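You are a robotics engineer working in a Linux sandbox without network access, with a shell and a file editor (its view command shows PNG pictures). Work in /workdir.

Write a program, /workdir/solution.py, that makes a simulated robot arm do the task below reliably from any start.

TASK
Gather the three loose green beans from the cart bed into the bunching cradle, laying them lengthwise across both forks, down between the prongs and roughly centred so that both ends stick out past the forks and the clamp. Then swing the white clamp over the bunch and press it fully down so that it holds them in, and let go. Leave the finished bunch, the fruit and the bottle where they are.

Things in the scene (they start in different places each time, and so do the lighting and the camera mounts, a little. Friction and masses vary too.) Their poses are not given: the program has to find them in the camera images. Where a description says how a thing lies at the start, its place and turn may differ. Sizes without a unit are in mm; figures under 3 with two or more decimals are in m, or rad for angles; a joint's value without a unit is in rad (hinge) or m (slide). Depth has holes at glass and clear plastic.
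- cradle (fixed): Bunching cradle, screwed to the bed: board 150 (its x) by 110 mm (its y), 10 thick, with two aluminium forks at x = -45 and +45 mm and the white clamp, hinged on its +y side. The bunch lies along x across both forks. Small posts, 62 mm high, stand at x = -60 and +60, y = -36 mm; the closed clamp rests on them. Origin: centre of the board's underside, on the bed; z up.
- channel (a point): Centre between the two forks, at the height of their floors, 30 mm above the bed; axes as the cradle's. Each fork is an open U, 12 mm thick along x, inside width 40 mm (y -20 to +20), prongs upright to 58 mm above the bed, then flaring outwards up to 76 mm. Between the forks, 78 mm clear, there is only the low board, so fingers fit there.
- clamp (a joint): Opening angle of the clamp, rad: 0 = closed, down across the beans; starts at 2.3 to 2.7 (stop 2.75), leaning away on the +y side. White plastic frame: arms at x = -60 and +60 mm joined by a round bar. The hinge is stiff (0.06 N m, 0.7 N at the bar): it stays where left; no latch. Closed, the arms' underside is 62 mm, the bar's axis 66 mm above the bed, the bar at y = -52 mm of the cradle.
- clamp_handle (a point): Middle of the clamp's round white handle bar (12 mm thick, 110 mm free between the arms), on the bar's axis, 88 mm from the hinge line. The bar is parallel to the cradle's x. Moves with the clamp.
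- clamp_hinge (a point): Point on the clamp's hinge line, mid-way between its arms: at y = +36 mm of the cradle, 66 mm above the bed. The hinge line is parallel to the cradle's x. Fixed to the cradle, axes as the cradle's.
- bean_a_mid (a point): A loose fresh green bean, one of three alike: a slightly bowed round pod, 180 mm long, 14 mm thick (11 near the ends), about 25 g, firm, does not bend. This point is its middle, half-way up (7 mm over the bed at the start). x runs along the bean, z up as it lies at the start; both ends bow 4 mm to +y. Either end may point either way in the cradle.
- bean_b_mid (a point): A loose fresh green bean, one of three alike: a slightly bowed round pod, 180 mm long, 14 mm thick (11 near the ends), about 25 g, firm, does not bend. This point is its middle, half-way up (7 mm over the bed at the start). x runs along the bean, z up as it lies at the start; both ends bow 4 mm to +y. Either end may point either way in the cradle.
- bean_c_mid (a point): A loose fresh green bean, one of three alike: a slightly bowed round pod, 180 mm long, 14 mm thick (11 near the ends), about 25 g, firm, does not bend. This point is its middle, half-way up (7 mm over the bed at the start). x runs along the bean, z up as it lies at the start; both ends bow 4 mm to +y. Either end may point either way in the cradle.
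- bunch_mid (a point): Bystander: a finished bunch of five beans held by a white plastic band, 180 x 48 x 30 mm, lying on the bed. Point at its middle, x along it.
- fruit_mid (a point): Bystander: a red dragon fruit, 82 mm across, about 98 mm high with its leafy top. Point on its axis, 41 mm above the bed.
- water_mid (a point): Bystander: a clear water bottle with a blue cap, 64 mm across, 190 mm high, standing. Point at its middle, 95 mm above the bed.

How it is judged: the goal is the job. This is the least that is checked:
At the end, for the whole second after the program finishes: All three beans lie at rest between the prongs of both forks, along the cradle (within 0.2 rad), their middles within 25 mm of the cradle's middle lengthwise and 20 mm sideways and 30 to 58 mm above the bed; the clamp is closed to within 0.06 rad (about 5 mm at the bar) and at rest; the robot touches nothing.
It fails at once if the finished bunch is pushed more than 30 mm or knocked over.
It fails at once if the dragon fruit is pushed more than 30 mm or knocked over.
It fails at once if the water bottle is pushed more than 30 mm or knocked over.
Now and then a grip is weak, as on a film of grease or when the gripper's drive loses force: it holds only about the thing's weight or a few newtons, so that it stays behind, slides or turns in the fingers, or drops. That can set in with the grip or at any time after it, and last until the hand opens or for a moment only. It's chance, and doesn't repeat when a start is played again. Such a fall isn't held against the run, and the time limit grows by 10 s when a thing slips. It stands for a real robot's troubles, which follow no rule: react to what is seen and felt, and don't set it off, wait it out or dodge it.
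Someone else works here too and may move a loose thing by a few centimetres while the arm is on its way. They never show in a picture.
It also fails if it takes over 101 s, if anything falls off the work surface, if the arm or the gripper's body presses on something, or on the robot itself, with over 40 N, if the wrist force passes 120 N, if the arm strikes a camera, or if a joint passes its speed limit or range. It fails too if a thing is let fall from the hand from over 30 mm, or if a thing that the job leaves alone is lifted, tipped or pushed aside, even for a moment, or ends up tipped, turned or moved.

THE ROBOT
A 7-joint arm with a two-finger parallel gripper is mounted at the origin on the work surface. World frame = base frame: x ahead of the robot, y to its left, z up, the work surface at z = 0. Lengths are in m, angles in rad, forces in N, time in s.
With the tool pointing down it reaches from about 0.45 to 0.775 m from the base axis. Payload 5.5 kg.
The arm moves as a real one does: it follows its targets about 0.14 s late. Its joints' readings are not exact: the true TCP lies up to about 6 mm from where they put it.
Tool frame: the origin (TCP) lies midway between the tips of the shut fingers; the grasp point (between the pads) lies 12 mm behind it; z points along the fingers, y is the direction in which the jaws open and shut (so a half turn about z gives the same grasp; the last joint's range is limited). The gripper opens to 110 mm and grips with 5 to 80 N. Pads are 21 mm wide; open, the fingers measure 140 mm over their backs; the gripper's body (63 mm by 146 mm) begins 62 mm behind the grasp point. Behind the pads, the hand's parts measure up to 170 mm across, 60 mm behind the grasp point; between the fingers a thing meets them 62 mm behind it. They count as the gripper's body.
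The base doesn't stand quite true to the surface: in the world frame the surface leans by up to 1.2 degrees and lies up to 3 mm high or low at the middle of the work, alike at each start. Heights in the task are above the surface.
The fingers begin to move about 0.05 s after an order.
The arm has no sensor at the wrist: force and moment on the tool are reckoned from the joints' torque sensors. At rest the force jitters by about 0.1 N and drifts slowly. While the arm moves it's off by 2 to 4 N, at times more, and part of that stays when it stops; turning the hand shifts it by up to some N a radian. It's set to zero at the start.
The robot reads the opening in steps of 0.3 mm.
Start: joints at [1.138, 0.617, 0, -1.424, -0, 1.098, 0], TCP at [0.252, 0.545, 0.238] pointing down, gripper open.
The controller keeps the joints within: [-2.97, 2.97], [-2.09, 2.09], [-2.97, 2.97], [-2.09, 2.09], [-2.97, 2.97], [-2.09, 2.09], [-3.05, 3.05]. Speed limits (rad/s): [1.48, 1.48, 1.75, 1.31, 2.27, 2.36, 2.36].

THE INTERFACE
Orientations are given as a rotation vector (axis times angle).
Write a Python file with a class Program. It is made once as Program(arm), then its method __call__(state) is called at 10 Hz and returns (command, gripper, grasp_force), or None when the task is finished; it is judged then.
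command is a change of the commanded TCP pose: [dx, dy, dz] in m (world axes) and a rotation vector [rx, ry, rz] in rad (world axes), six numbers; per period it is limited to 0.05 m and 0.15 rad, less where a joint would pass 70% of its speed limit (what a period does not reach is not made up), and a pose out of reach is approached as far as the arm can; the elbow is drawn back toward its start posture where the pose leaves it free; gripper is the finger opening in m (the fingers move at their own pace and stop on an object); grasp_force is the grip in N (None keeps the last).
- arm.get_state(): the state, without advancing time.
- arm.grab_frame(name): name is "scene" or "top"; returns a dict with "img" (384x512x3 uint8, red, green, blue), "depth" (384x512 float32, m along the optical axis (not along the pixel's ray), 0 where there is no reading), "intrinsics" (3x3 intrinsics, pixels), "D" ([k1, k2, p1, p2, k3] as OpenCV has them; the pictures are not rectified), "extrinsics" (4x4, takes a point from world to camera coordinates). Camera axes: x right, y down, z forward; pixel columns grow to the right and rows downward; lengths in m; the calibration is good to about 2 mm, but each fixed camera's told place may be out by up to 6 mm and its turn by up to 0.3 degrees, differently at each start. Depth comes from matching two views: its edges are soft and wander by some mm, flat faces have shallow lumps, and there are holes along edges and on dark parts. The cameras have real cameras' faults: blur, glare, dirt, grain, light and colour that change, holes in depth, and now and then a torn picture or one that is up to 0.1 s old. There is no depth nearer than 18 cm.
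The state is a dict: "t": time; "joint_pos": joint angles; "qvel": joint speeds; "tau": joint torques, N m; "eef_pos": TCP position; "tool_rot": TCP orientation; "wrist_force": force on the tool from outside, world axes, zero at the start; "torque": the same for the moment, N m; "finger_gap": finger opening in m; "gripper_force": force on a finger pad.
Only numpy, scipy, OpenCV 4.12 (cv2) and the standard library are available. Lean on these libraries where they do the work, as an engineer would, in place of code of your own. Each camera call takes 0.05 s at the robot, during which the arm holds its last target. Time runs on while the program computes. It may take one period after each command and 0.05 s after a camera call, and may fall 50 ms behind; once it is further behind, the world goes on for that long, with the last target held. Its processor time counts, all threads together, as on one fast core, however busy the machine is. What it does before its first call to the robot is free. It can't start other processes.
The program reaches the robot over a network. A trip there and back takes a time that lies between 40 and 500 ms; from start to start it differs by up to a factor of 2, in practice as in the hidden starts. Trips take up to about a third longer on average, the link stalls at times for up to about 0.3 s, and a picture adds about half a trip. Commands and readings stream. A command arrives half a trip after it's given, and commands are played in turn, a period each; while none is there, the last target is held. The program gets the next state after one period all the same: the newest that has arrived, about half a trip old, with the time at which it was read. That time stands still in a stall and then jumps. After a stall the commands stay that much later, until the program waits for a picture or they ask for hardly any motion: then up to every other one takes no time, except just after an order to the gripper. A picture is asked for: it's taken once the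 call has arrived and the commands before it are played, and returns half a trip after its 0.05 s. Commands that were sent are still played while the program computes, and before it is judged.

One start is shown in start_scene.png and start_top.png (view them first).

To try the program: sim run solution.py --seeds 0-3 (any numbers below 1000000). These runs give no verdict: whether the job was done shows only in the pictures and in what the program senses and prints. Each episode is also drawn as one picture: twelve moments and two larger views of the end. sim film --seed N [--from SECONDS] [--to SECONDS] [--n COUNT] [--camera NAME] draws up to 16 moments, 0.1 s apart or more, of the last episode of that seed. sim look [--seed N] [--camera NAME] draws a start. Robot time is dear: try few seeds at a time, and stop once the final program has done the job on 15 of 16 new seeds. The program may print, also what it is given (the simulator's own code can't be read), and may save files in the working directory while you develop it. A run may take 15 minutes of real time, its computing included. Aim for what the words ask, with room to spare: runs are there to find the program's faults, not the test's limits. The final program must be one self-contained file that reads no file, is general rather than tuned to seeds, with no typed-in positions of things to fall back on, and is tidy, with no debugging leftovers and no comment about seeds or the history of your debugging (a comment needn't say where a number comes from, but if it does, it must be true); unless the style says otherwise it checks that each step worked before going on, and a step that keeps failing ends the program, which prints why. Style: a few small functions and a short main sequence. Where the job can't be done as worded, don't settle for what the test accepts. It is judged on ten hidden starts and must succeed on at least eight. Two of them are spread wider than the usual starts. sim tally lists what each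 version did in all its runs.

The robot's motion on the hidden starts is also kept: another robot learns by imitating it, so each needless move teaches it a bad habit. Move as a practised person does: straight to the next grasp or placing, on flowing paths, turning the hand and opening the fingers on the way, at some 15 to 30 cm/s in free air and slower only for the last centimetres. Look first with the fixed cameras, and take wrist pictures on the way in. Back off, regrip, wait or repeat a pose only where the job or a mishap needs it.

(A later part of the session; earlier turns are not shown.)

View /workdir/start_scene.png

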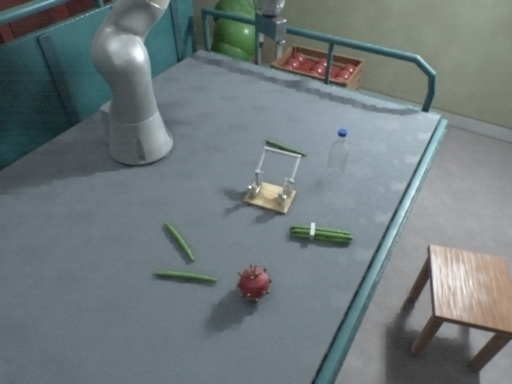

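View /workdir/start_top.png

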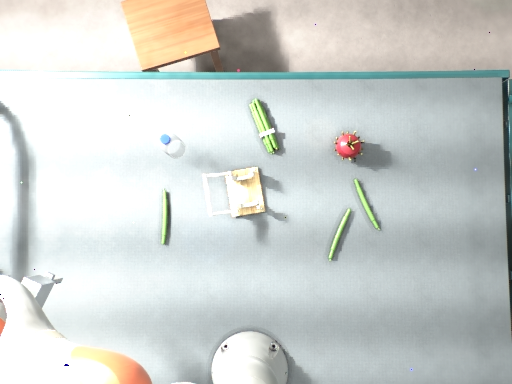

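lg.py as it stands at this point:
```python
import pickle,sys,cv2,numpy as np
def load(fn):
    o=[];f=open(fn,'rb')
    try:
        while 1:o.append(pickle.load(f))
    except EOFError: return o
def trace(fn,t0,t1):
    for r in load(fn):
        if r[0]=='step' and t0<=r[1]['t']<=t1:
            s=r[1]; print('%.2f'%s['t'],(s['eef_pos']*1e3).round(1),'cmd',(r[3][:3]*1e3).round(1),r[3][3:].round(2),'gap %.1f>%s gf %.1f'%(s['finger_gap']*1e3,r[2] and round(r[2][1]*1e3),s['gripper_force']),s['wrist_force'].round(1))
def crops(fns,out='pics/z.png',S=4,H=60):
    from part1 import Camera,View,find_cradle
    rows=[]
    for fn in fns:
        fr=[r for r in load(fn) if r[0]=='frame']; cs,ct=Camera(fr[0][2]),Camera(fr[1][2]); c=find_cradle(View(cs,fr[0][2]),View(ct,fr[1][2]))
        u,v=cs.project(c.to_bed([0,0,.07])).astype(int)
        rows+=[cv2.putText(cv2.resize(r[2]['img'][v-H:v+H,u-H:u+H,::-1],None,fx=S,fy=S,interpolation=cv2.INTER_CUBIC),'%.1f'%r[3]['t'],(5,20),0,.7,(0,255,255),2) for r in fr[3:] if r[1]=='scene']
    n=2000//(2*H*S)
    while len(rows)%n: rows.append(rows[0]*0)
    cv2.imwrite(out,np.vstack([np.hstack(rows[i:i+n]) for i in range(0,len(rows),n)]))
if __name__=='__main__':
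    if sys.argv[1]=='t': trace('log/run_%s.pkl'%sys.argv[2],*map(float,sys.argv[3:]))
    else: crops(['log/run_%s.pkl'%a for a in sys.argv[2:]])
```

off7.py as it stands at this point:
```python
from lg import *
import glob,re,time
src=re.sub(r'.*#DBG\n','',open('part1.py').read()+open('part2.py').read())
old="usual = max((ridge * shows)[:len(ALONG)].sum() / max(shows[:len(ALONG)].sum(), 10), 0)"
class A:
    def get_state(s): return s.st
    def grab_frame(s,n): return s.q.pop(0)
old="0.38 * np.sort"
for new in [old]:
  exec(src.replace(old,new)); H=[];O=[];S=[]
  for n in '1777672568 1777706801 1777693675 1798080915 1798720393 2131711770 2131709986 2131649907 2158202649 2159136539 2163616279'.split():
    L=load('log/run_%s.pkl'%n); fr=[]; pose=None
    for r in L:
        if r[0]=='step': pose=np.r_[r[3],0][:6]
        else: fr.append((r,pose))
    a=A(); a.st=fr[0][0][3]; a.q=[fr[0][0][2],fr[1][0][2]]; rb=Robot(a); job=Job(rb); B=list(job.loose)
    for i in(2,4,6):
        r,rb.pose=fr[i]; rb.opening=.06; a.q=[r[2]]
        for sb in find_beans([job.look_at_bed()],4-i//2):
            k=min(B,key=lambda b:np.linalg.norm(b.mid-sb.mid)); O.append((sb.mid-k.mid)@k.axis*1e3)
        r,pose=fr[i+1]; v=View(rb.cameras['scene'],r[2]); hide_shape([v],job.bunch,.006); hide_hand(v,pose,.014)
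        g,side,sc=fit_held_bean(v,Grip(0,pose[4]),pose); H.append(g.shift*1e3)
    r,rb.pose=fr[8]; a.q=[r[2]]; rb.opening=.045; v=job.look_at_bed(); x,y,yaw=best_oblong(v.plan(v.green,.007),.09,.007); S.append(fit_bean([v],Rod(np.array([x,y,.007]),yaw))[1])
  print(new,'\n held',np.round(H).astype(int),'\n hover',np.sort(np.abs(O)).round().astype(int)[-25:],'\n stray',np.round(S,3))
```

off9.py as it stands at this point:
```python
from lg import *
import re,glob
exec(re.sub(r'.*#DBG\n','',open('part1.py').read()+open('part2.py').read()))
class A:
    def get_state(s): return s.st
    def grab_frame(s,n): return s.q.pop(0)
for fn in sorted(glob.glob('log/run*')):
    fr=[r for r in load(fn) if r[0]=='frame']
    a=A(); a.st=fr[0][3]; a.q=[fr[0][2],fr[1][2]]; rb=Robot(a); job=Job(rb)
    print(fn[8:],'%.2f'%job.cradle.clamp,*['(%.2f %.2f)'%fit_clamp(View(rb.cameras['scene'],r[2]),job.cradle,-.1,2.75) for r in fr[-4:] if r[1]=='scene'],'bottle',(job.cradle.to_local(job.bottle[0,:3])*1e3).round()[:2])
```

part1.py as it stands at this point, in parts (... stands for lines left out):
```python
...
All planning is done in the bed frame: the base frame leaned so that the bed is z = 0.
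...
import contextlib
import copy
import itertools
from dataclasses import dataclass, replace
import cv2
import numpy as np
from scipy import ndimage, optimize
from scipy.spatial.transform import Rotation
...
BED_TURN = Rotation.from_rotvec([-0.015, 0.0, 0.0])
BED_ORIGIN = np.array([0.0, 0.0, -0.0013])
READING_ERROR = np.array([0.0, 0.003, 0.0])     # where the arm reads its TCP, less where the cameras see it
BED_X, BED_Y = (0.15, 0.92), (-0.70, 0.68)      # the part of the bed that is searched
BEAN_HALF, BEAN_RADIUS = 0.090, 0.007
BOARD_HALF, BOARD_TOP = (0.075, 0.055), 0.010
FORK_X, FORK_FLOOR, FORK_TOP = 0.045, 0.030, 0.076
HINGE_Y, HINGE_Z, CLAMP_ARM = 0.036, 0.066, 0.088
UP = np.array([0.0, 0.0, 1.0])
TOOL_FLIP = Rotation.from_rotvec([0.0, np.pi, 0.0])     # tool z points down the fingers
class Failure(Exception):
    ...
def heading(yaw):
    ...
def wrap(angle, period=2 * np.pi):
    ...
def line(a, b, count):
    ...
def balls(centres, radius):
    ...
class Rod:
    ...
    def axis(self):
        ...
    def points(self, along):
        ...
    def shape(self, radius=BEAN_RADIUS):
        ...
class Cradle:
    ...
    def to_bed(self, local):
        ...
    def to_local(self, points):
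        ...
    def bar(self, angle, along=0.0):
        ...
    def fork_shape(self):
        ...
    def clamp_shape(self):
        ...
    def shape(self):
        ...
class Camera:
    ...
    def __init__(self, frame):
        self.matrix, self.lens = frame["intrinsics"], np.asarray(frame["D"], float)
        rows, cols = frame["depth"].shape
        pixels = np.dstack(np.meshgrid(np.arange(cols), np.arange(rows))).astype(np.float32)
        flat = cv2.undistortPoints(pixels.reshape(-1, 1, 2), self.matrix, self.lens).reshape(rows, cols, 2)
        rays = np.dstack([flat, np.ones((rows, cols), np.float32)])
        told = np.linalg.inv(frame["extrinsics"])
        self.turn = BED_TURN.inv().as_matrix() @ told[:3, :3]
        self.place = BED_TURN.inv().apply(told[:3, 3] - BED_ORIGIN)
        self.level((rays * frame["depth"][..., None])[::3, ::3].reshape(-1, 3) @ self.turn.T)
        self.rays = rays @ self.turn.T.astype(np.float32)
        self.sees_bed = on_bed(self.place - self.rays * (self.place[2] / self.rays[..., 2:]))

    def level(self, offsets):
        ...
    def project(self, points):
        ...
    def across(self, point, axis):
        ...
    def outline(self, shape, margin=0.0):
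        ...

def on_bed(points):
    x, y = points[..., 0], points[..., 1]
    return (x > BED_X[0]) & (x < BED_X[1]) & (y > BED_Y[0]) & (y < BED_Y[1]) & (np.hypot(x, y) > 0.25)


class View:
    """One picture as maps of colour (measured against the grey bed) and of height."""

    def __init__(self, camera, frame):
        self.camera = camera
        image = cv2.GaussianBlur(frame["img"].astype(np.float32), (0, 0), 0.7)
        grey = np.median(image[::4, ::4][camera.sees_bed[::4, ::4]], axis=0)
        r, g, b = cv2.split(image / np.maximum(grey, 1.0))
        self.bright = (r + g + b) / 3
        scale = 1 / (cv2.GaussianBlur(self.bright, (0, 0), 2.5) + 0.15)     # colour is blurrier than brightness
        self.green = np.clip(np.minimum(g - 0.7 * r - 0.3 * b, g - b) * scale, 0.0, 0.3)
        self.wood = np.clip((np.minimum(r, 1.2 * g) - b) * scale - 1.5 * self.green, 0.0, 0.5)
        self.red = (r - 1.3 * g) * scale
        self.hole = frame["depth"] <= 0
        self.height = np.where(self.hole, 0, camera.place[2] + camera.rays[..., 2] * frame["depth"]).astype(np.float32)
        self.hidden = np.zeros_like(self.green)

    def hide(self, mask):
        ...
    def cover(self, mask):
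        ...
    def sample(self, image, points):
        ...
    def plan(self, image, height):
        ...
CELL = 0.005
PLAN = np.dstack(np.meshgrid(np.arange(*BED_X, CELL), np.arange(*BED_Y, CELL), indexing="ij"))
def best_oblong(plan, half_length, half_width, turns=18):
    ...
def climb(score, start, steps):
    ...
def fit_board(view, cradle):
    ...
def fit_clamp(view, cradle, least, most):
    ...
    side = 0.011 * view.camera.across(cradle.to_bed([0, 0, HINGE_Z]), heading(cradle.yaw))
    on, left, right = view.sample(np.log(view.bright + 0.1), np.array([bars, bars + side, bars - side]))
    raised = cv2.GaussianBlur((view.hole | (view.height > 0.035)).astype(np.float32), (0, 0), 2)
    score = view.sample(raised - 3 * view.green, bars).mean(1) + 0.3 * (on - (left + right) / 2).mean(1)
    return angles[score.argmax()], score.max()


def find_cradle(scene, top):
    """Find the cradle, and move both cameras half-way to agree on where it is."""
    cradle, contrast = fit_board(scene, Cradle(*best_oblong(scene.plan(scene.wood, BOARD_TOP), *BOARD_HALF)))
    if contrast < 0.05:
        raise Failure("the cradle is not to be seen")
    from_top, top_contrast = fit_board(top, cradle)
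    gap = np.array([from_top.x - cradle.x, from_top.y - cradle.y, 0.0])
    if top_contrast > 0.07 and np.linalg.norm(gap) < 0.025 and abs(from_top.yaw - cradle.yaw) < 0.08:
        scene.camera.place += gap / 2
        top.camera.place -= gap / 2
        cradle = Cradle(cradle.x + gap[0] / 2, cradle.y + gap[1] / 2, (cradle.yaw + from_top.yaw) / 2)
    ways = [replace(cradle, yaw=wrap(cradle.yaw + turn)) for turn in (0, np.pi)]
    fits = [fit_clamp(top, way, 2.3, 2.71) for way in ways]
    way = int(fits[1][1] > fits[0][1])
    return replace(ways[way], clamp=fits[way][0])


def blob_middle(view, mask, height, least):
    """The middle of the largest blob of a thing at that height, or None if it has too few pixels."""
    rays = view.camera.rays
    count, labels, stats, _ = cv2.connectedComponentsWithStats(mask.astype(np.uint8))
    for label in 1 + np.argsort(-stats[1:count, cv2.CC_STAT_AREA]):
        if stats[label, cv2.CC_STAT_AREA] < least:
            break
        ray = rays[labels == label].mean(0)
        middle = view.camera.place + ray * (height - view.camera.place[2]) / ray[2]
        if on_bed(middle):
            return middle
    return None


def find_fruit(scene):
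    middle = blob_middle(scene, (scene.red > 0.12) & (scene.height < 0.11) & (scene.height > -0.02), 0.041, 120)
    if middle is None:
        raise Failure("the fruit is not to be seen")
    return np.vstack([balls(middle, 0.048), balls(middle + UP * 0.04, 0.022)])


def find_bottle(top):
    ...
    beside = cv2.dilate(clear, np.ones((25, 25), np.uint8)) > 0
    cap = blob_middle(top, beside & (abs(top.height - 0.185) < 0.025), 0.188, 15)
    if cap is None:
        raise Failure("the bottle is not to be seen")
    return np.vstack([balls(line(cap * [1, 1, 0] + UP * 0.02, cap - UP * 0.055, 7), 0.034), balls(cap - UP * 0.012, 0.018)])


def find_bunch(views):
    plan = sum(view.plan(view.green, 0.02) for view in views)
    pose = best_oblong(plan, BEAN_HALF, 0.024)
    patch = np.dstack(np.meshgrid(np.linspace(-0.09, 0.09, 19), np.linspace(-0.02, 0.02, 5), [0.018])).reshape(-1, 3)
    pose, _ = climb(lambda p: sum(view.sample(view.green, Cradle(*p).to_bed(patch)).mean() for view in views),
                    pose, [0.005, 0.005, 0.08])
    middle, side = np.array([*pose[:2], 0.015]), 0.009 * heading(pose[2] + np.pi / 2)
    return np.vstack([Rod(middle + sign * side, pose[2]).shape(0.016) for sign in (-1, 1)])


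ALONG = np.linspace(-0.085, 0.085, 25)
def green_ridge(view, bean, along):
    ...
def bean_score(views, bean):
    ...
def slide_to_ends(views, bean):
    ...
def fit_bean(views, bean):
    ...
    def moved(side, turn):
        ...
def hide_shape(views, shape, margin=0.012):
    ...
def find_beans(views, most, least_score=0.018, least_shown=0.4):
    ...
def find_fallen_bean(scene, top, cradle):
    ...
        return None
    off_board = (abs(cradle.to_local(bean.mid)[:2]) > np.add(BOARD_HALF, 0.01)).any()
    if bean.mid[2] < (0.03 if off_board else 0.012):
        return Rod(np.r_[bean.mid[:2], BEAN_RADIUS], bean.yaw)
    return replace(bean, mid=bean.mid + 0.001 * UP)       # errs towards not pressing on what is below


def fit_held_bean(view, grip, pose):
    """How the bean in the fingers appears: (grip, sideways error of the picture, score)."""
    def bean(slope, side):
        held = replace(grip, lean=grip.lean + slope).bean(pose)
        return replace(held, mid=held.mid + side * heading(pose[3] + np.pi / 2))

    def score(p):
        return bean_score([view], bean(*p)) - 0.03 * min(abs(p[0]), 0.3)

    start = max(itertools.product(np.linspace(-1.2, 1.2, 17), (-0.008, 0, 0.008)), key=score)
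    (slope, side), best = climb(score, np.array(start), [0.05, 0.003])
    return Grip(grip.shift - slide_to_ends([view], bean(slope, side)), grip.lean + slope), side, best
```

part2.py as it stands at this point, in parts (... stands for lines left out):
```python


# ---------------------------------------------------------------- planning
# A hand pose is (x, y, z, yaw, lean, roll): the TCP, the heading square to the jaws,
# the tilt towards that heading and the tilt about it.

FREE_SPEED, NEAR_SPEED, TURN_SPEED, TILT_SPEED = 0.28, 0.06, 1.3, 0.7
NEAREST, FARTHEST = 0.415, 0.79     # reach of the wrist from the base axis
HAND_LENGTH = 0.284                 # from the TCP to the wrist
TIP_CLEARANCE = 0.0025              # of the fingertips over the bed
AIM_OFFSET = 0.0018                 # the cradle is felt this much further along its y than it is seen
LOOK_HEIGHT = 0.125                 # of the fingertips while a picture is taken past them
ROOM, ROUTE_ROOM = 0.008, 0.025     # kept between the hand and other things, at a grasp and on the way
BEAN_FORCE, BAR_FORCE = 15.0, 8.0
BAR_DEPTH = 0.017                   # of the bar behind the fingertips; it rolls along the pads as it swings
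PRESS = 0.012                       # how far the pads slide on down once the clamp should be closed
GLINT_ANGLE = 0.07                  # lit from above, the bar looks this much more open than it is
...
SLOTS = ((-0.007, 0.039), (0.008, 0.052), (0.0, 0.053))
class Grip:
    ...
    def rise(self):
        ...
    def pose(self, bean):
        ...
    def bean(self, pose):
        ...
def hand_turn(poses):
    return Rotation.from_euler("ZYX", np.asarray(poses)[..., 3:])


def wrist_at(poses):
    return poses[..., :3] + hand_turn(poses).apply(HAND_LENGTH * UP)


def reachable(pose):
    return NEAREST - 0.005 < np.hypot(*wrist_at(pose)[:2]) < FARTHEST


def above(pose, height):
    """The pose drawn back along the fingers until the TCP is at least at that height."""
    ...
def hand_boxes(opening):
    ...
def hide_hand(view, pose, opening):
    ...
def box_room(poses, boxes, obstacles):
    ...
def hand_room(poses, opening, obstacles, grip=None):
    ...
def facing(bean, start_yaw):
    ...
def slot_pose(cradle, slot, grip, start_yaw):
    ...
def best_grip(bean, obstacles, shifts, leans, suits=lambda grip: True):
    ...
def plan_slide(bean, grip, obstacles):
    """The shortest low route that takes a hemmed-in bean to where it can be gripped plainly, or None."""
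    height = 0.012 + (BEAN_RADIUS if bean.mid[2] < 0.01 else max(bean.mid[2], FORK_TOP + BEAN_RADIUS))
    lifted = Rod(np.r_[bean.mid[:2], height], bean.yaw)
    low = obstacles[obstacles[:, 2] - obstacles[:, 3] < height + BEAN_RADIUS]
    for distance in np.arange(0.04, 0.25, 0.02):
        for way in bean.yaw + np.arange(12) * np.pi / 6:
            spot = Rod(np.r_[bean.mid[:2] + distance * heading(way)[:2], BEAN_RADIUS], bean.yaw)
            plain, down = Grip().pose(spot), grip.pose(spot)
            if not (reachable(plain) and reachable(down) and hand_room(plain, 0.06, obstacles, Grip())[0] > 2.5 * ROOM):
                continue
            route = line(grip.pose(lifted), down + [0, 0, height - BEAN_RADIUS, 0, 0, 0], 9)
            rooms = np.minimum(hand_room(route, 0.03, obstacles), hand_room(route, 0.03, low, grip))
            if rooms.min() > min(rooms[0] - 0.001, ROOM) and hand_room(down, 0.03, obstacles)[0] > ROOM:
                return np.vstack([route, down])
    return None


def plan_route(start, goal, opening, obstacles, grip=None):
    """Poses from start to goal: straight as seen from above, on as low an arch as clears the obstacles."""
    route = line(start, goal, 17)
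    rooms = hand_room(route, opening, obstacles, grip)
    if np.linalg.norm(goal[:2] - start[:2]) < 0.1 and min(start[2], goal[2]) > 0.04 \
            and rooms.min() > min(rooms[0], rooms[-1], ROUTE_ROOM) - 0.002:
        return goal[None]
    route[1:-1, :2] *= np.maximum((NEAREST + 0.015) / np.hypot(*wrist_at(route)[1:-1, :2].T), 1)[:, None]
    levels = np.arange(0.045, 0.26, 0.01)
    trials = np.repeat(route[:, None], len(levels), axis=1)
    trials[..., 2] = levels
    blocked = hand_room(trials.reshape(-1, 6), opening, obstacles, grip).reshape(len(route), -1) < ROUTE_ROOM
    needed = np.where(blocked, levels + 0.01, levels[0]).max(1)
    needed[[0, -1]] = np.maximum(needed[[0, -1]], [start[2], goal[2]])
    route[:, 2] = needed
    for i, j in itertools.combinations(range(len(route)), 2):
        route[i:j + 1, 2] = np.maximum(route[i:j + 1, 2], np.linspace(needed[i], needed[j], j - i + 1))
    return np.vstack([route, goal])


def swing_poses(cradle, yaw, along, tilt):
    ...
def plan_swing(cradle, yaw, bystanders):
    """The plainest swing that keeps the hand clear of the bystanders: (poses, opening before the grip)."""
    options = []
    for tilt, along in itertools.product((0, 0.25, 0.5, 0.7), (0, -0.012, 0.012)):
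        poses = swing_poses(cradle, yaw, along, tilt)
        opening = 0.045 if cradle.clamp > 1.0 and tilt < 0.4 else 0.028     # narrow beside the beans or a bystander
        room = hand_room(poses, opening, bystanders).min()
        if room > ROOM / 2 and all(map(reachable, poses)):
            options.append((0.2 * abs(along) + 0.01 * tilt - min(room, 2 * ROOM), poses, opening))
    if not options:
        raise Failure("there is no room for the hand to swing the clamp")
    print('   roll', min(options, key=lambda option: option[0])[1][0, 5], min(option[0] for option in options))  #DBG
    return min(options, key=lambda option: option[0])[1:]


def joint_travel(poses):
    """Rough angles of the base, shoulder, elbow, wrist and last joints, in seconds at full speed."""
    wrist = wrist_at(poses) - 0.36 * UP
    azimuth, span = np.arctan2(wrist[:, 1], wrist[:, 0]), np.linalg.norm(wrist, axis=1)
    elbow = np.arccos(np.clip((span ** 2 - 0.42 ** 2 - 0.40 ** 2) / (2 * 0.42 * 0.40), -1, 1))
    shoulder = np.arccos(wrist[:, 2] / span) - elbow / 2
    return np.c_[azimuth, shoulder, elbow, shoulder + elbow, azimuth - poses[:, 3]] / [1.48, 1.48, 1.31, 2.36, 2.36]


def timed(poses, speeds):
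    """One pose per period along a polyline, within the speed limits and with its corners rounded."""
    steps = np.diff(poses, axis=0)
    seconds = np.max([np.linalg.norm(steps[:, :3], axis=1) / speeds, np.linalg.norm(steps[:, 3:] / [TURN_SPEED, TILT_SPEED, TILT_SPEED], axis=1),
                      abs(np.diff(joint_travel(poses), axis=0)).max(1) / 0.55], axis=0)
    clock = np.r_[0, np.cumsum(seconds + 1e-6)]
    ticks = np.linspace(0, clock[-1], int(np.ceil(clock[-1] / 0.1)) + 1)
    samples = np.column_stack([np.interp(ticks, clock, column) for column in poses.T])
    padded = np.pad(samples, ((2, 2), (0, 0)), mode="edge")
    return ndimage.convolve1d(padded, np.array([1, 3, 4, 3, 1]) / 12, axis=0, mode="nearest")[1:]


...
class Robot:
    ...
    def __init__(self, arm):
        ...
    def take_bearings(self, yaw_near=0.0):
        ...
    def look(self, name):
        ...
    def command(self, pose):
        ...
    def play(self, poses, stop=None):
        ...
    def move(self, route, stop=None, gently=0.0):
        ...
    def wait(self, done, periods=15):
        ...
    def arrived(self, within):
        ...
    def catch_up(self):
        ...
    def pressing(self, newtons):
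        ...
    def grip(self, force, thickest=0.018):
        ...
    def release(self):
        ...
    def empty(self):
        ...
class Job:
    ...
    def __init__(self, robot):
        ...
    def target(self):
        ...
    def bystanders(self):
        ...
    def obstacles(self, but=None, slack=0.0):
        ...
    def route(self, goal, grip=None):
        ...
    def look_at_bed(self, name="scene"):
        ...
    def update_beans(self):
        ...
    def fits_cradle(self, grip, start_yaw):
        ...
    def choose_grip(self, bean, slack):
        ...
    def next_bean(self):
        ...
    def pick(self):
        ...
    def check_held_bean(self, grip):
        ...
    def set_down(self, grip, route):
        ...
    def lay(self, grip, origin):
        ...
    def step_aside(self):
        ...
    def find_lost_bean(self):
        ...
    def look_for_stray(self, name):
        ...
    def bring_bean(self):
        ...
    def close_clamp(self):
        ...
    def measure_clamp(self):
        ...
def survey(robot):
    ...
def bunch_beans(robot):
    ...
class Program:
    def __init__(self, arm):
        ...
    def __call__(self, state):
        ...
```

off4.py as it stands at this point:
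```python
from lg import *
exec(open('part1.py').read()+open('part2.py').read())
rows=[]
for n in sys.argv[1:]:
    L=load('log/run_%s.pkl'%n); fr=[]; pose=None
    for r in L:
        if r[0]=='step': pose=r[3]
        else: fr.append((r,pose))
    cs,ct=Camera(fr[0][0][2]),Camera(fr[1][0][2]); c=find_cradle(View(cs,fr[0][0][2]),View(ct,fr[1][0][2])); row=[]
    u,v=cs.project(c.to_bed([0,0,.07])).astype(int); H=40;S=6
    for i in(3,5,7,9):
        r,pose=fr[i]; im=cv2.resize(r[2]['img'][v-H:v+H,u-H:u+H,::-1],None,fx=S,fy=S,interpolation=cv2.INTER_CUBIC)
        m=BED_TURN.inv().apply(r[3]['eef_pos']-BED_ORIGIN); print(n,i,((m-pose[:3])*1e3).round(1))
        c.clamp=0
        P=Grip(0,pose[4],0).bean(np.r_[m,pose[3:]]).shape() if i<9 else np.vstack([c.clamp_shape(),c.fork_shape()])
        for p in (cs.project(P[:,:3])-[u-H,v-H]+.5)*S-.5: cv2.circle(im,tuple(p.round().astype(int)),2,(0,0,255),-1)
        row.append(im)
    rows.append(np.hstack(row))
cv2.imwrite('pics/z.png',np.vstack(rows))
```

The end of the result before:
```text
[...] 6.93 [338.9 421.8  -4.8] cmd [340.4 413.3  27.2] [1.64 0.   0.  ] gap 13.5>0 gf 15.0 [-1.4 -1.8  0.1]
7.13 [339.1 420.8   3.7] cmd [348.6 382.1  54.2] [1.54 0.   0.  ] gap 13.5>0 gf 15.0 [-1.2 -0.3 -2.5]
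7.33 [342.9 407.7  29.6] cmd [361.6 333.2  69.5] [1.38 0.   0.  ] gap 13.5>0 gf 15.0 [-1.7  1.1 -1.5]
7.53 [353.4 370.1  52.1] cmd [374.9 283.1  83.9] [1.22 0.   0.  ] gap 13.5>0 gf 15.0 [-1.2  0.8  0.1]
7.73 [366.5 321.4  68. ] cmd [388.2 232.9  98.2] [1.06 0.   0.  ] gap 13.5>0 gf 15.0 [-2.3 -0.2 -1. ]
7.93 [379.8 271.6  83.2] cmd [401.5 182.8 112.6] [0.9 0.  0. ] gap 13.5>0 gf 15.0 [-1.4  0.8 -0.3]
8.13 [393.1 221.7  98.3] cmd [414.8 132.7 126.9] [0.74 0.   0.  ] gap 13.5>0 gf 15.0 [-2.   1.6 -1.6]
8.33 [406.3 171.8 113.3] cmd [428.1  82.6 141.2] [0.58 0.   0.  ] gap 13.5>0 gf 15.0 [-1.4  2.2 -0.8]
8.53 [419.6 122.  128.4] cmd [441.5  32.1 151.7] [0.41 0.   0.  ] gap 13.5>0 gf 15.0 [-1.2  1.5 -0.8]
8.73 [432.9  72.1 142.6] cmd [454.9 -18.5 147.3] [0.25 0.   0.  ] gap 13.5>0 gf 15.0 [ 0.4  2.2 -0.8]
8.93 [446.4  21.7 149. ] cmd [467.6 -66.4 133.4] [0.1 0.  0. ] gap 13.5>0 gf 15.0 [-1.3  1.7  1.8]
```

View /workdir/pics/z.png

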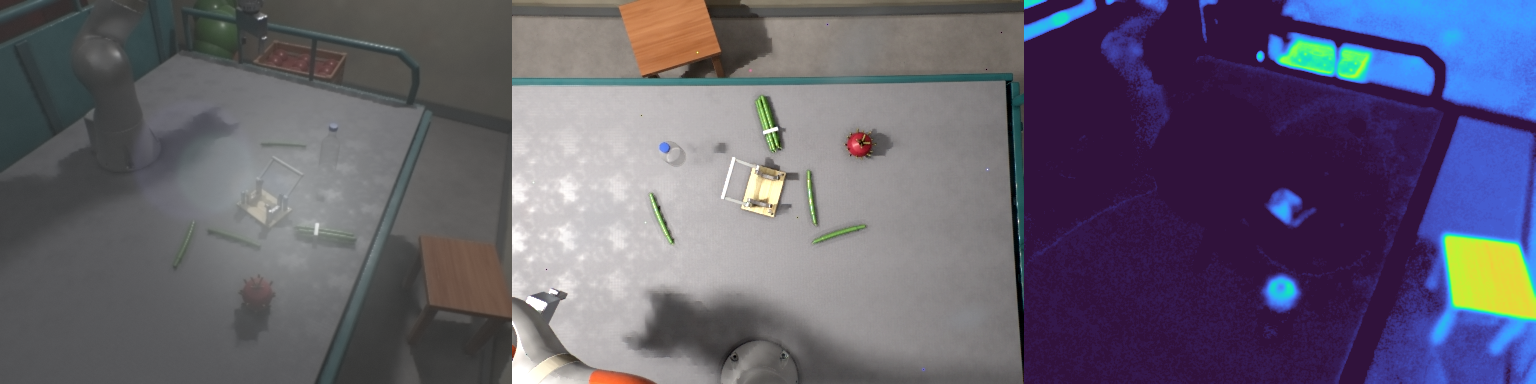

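```bash
cd /workdir; python3 - <<'E'
def R(a,b):
    global s
    assert a in s,a
    s=s.replace(a,b)
def cut(a,b,new):
    global s
    i=s.index(a); j=s.index(b,i); s=s[:i]+new+s[j:]
s=open('part1.py').read()
R("        self.sees_bed = on_bed(self.place - self.rays * (self.place[2] / self.rays[..., 2:]))\n","")
R("(measured against the grey bed)","(measured against the grey bed nearby)")
R("        grey = np.median(image[::4, ::4][camera.sees_bed[::4, ::4]], axis=0)\n","""        small = cv2.resize(frame["img"], None, fx=0.25, fy=0.25, interpolation=cv2.INTER_AREA)
        grey = cv2.resize(cv2.blur(cv2.medianBlur(small, 25).astype(np.float32), (5, 5)), image.shape[1::-1])
""")
R("        self.wood = np.clip((np.minimum(r, 1.2 * g) - b) * scale - 1.5 * self.green, 0.0, 0.5)\n        self.red = (r - 1.3 * g) * scale\n",
"        self.red = np.clip((r - 2 * g + b) * scale, 0.0, 0.5)\n        self.wood = np.clip((g - b) * scale * 1.4 - 1.5 * self.green - self.red, 0.0, 0.5)\n")
cut("def find_cradle","def fit_held_bean" if 0 else "    ways = [",'''def find_cradle(scene, top):
    """Find the cradle; if both cameras see it, move each half-way to agree on where it is."""
    guess = Cradle(*best_oblong(scene.plan(scene.wood, BOARD_TOP) + top.plan(top.wood, BOARD_TOP), *BOARD_HALF))
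    (cradle, contrast), (from_top, top_contrast) = fit_board(scene, guess), fit_board(top, guess)
    gap = np.array([from_top.x - cradle.x, from_top.y - cradle.y, 0.0])
    print('   board', contrast, top_contrast, gap, from_top.yaw - cradle.yaw)  #DBG
    if contrast > 0.02 and top_contrast > 0.07 and np.linalg.norm(gap) < 0.02 and abs(from_top.yaw - cradle.yaw) < 0.08:
        scene.camera.place += gap / 2
        top.camera.place -= gap / 2
        cradle = Cradle(cradle.x + gap[0] / 2, cradle.y + gap[1] / 2, (cradle.yaw + from_top.yaw) / 2)
    elif top_contrast > max(0.07, 2 * contrast):
        cradle = from_top
    elif contrast < 0.05:
        raise Failure("the cradle is not to be seen")
''')
cut("def blob_middle","def find_bunch",'''def find_fruit(views):
    redness = cv2.GaussianBlur(sum(view.plan(view.red, 0.041) for view in views), (0, 0), 0.025 / CELL)
    _, peak, _, (col, row) = cv2.minMaxLoc(redness)
    if peak < 0.04:
        raise Failure("the fruit is not to be seen")
    middle = np.r_[PLAN[row, col], 0.041]
    return np.vstack([balls(middle, 0.048), balls(middle + UP * 0.04, 0.022)])


def find_bottle(top):
    """The cap is the high spot next to the wide hole that clear plastic leaves in the depth."""
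    clear = cv2.morphologyEx(top.hole.astype(np.uint8), cv2.MORPH_OPEN, np.ones((7, 7), np.uint8))
    beside, eye = cv2.dilate(clear, np.ones((25, 25), np.uint8)) > 0, top.camera.place
    labels, _ = ndimage.label(beside & (abs(top.height - 0.185) < 0.025))
    sizes = np.bincount(labels.ravel())[1:]
    for label in np.argsort(-sizes)[:np.sum(sizes >= 15)]:
        ray = top.camera.rays[labels == label + 1].mean(0)
        cap = eye + ray * (0.188 - eye[2]) / ray[2]
        if on_bed(cap):
            body = line([*cap[:2], 0.02], [*cap[:2], 0.133], 7)
            return np.vstack([balls(body, 0.034), balls(cap - UP * 0.012, 0.018)])
    raise Failure("the bottle is not to be seen")


''')
open('part1.py','w').write(s)
s=open('part2.py').read()
R("find_fruit(scene)","find_fruit(views)")
cut("def reachable","def above",'''def joint_angles(poses):
    """Rough angles of the base, shoulder, elbow, wrist and last joints, with the elbow straight up."""
    poses = np.atleast_2d(poses)
    wrist = wrist_at(poses) - 0.36 * UP
    azimuth, span = np.arctan2(wrist[:, 1], wrist[:, 0]), np.linalg.norm(wrist, axis=1)
    elbow = np.arccos(np.clip((span ** 2 - 0.42 ** 2 - 0.40 ** 2) / (2 * 0.42 * 0.40), -1, 1))
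    shoulder = np.arccos(wrist[:, 2] / span) - elbow / 2
    forearm = Rotation.from_euler("ZY", np.c_[azimuth, shoulder + elbow]).apply(UP)
    bend = np.arccos(-(forearm * hand_turn(poses).apply(UP)).sum(1))
    return np.c_[azimuth, shoulder, elbow, bend, azimuth - poses[:, 3]]


def reachable(poses):
    """Whether the elbow is within its range, and neither it nor the wrist is stretched straight."""
    _, _, elbow, bend, _ = joint_angles(poses).T
    return bool(np.all((elbow > 0.45) & (elbow < 2.085) & (bend > 0.25)))


''')
cut("def joint_travel","def timed","")
R("abs(np.diff(joint_travel(poses), axis=0)).max(1) / 0.55]","(abs(np.diff(joint_angles(poses), axis=0)) / JOINT_SPEEDS).max(1)]")
R("NEAREST, FARTHEST = 0.415, 0.79     # reach of the wrist from the base axis\n","JOINT_SPEEDS = 0.55 * np.array([1.48, 1.48, 1.31, 2.36, 2.36])\nNEAREST = 0.43                      # that the wrist comes to the base axis on the way\n")
R("(NEAREST + 0.015)","NEAREST")
R("all(map(reachable, poses))","reachable(poses)")
R("not (reachable(plain) and reachable(down) and","not (reachable([plain, down]) and")
open('part2.py','w').write(s)
E
cat > off10.py <<'E'
from lg import *
import re,glob,io,contextlib
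exec(open('part1.py').read()+open('part2.py').read())
class A:
    def get_state(s): return s.st
    def grab_frame(s,n): return s.q.pop(0)
S=[(fn[4:],fr[0][3],fr[0][2],fr[1][2]) for fn in sorted(glob.glob('log/run_29*')+glob.glob('log/run_281*')) for fr in [[r for r in load(fn) if r[0]=='frame']]]
S+=[(str(k),d[0],d[1][1+2*j],d[1][2*j]) for k,fn in enumerate(sorted(glob.glob('data/cap*'))) for d in [pickle.load(open(fn,'rb'))] for j in ((0,1,2) if k in(9,11) else (0,))]
ims=[]
for n,st,sc,tp in S:
    a=A(); a.st=st; a.q=[sc,tp]; rb=Robot(a); o=io.StringIO()
    with contextlib.redirect_stdout(o): job=Job(rb)
    b=re.sub(r'(\.\d{3})\d+',r'\1',o.getvalue().splitlines()[0]); c=job.cradle; v=View(rb.cameras['scene'],sc)
    sco=[round(float(bean_score([v],q)),3) for q in job.loose]
    hide_shape([v],np.vstack([job.bunch]+[q.shape() for q in job.loose])); x,y,yaw=best_oblong(v.plan(v.green,.007),.09,.007)
    print(n,b,'%.3f %.3f %.2f %.2f'%(c.x,c.y,c.yaw,c.clamp),sco,'noise %.3f'%fit_bean([v],Rod(np.array([x,y,.007]),yaw))[1],job.fruit[0,:2].round(3))
    im=cv2.resize(sc['img'][:,:,::-1],None,fx=2,fy=2)
    for u,w in rb.cameras['scene'].project(job.obstacles()[:,:3]): cv2.circle(im,(int(u*2+1),int(w*2+1)),1,(0,0,255),-1)
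    im[rb.cameras['scene'].outline(job.fruit).repeat(2,0).repeat(2,1),0]=200
    ims.append(cv2.resize(im[200:680,260:800],None,fx=.74,fy=.74,interpolation=cv2.INTER_AREA))
cv2.imwrite('pics/z.png',np.vstack([np.hstack(ims[i*5:i*5+5]) for i in range(5)]))
E
python3 off10.py; python3 off7.py; python3 off9.py | cut -c1-75 | awk '{print $(NF-5),$(NF-4),$(NF-3),$(NF-2),$(NF-1),$NF}' | tr '\n' ';'
```

View /workdir/pics/z.png

```text
run_2816919320.pkl    board 0.104 0.219 [-0.010  0.000   0.        ] -0.001 0.674 0.038 -0.11 2.60 [0.097, 0.08, 0.034] noise 0.007 [ 0.745 -0.29 ]
run_2917572424.pkl    board 0.155 0.424 [0.005 0.001 0.        ] -0.004 0.446 -0.071 -0.30 2.42 [0.147, 0.111, 0.047] noise 0.012 [ 0.685 -0.275]
run_2917584607.pkl    board 0.158 0.285 [0.001 0.000 0.        ] -0.002 0.433 0.100 0.01 2.47 [0.153, 0.103, 0.045] noise 0.015 [ 0.685 -0.31 ]
run_2917585969.pkl    board 0.129 0.230 [-0.006  0.006  0.        ] -0.001 0.546 -0.017 -0.09 2.40 [0.118, 0.098, 0.045] noise 0.007 [ 0.7  -0.35]
run_2917611419.pkl    board 0.150 0.205 [-0.004 -0.001  0.        ] 0.001 0.592 0.057 -0.29 2.60 [0.163, 0.142, 0.063] noise 0.014 [ 0.765 -0.305]
run_2943015179.pkl    board 0.148 0.237 [-0.004 -0.005  0.        ] -0.001 0.562 -0.044 0.10 2.52 [0.12, 0.123, 0.058] noise 0.012 [ 0.735 -0.355]
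run_2943019428.pkl    board 0.056 0.273 [-3.982e-05  5.461e-03  0.000e+00] -0.005 0.597 -0.026 -0.29 2.60 [0.06, 0.028, 0.019] noise 0.007 [ 0.735 -0.33 ]
run_2943616035.pkl    board 0.159 0.204 [ 0.000 -0.005  0.        ] 0.001 0.646 0.056 -0.27 2.62 [0.126, 0.125, 0.073] noise 0.019 [ 0.725 -0.3  ]
run_2947789225.pkl    board 0.172 0.382 [-0.000  0.001  0.        ] 0.011 0.475 -0.088 0.01 2.55 [0.131, 0.101, 0.046] noise 0.013 [ 0.74  -0.315]
0    board 0.155 0.420 [-0.002  0.002  0.        ] -0.001 0.634 0.059 0.32 2.43 [0.129, 0.123, 0.061] noise 0.018 [ 0.75 -0.25]
1    board 0.129 0.130 [0.002 0.001 0.        ] 0.011 0.646 0.032 -0.35 2.63 [0.126, 0.085, 0.033] noise 0.006 [ 0.74 -0.27]
2    board 0.105 0.216 [0.003 0.001 0.        ] -0.004 0.547 0.007 0.06 2.33 [0.11, 0.081, 0.051] noise 0.014 [ 0.71  -0.345]
3    board 0.171 0.455 [0.001 0.002 0.        ] -0.003 0.620 -0.005 -0.29 2.56 [0.127, 0.107, 0.075] noise 0.015 [ 0.74 -0.33]
4    board 0.169 0.311 [-0.001  0.000  0.        ] -0.003 0.653 -0.044 -0.15 2.35 [0.155, 0.127, 0.06] noise 0.010 [ 0.735 -0.3  ]
5    board 0.202 0.346 [-0.000  0.001   0.        ] -0.006 0.649 -0.120 -0.30 2.57 [0.125, 0.135, 0.048] noise 0.015 [ 0.725 -0.305]
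6    board 0.121 0.200 [-0.009  -0.002  0.        ] 0.002 0.562 0.112 -0.19 2.43 [0.108, 0.101, 0.03] noise 0.015 [ 0.69  -0.265]
7    board 0.124 0.445 [-0.000  -0.005  0.        ] -0.004 0.562 0.029 0.20 2.71 [0.12, 0.098, 0.025] noise 0.006 [ 0.705 -0.34 ]
8    board 0.121 0.340 [ 0.002 -0.001  0.        ] 0.000 0.487 0.044 -0.09 2.70 [0.091, 0.08, 0.06] noise 0.010 [ 0.745 -0.335]
9    board 0.166 0.085 [0.009 0.002 0.        ] -0.013 0.652 -0.075 0.19 2.63 [0.143, 0.109, 0.05] noise 0.014 [ 0.745 -0.27 ]
9    board 0.166 0.041 [0.009 0.002 0.        ] -0.003 0.647 -0.076 0.19 2.61 [0.128, 0.101, 0.045] noise 0.018 [ 0.745 -0.275]
9    board 0.166 0.057 [0.008 0.001 0.        ] -0.006 0.647 -0.076 0.20 2.57 [0.138, 0.1, 0.048] noise 0.017 [ 0.745 -0.27 ]
10    board 0.159 0.100 [-0.001 -0.002  0.        ] -0.001 0.662 0.073 -0.25 2.50 [0.119, 0.101, 0.049] noise 0.017 [ 0.74 -0.26]
11    board 0.122 0.017 [-0.004  0.003  0.        ] 0.022 0.502 0.082 -0.33 2.40 [0.107, 0.072, 0.056] noise 0.020 [ 0.725 -0.33 ]
11    board 0.120 0.016 [0.000 0.001 0.        ] 0.001 0.502 0.083 -0.33 2.36 [0.077, 0.109, 0.056] noise 0.015 [ 0.725 -0.33 ]
11    board 0.121 0.039 [0.000  0.002 0.        ] -0.013 0.502 0.082 -0.33 2.41 [0.106, 0.077, 0.058] noise 0.005 [ 0.725 -0.325]
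12    board 0.131 0.195 [-0.004 -0.001  0.        ] -0.000 0.625 0.087 -0.23 2.42 [0.129, 0.111, 0.078] noise 0.016 [ 0.76  -0.265]
13    board 0.169 0.362 [0.001 0.001 0.        ] -0.000 0.643 0.040 -0.17 2.33 [0.141, 0.096, 0.065] noise 0.013 [ 0.72 -0.3 ]
14    board 0.153 0.361 [0.000 0.004  0.        ] 0.003 0.506 -0.101 0.25 2.56 [0.124, 0.137, 0.074] noise 0.007 [ 0.75  -0.335]
15    board 0.124 0.222 [ 0.001 -0.000  0.        ] -0.003 0.659 0.037 -0.32 2.53 [0.147, 0.105, 0.045] noise 0.003 [ 0.745 -0.24 ]
0.38 * np.sort 
 held [ -2  24  -2   0   6   2   2   0  10   4 -10  12  -2   0   0   2   0   0
   4 -10   2  -2   0   0  -2   0  -2  -8   2   0   2   2   4] 
 hover [ 3  3  3  3  3  4  4  4  4  4  4  4  5  5  5  6  6  6 15 16 20 20 21 24
 24] 
 stray [0.003 0.003 0.003 0.007 0.003 0.007 0.008 0.005 0.002 0.002 0.004]
0.91) (2.35 0.94) (0.07 1.08) bottle;0.97) (2.22 0.93) (0.06 0.96) bottle;0.88) (2.30 0.87) (0.09 1.11) bottle;(2.37 0.90) bottle [ 19. 323.];0.92) (2.43 0.88) (0.09 1.06) bottle;0.94) (2.30 0.86) (0.05 1.08) bottle;0.94) (2.41 0.86) (0.08 1.01) bottle;0.91) (2.26 0.90) (0.08 1.02) bottle;0.96) (2.31 0.89) (0.07 1.10) bottle;0.77) (2.50 0.84) bottle [176. 169.];0.89) (2.36 0.91) (0.08 0.93) bottle;0.93) (2.43 0.87) (0.07 0.97) bottle;0.91) (2.24 0.85) (0.08 1.01) bottle;0.89) (2.37 0.84) (0.07 1.12) bottle;0.93) (2.32 0.91) (0.07 1.07) bottle;0.94) (2.43 0.86) (0.07 1.00) bottle;0.85) (2.42 0.86) (0.09 1.11) bottle;0.97) (2.33 0.92) (0.06 0.99) bottle;0.93) (1.24 0.92) (0.07 1.00) bottle;0.95) (2.18 0.95) bottle [332. 349.];0.93) (2.34 0.89) (0.06 1.04) bottle;0.91) (2.38 0.80) (2.29 0.91) bottle;0.87) (0.42 0.85) (0.06 0.99) bottle;1.02) (2.34 1.02) (2.38 0.97) bottle;0.88) (2.07 0.89) (2.16 0.92) bottle;1.01) (2.34 1.01) (0.07 1.03) bottle;0.91) (2.43 0.91) (0.07 1.00) bottle;0.92) (2.49 0.91) (0.07 1.08) bottle;0.89) (2.23 0.92) (0.08 0.92) bottle;0.90) (2.30 0.90) (0.07 1.00) bottle;0.88) (2.36 0.91) (0.09 1.00) bottle;0.92) (2.31 0.87) (0.06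 1.05) bottle;(2.28 0.85) bottle [ 29. 300.];0.86) (2.37 0.93) (0.09 1.14) bottle;0.95) (2.30 0.90) (0.06 1.01) bottle;
```

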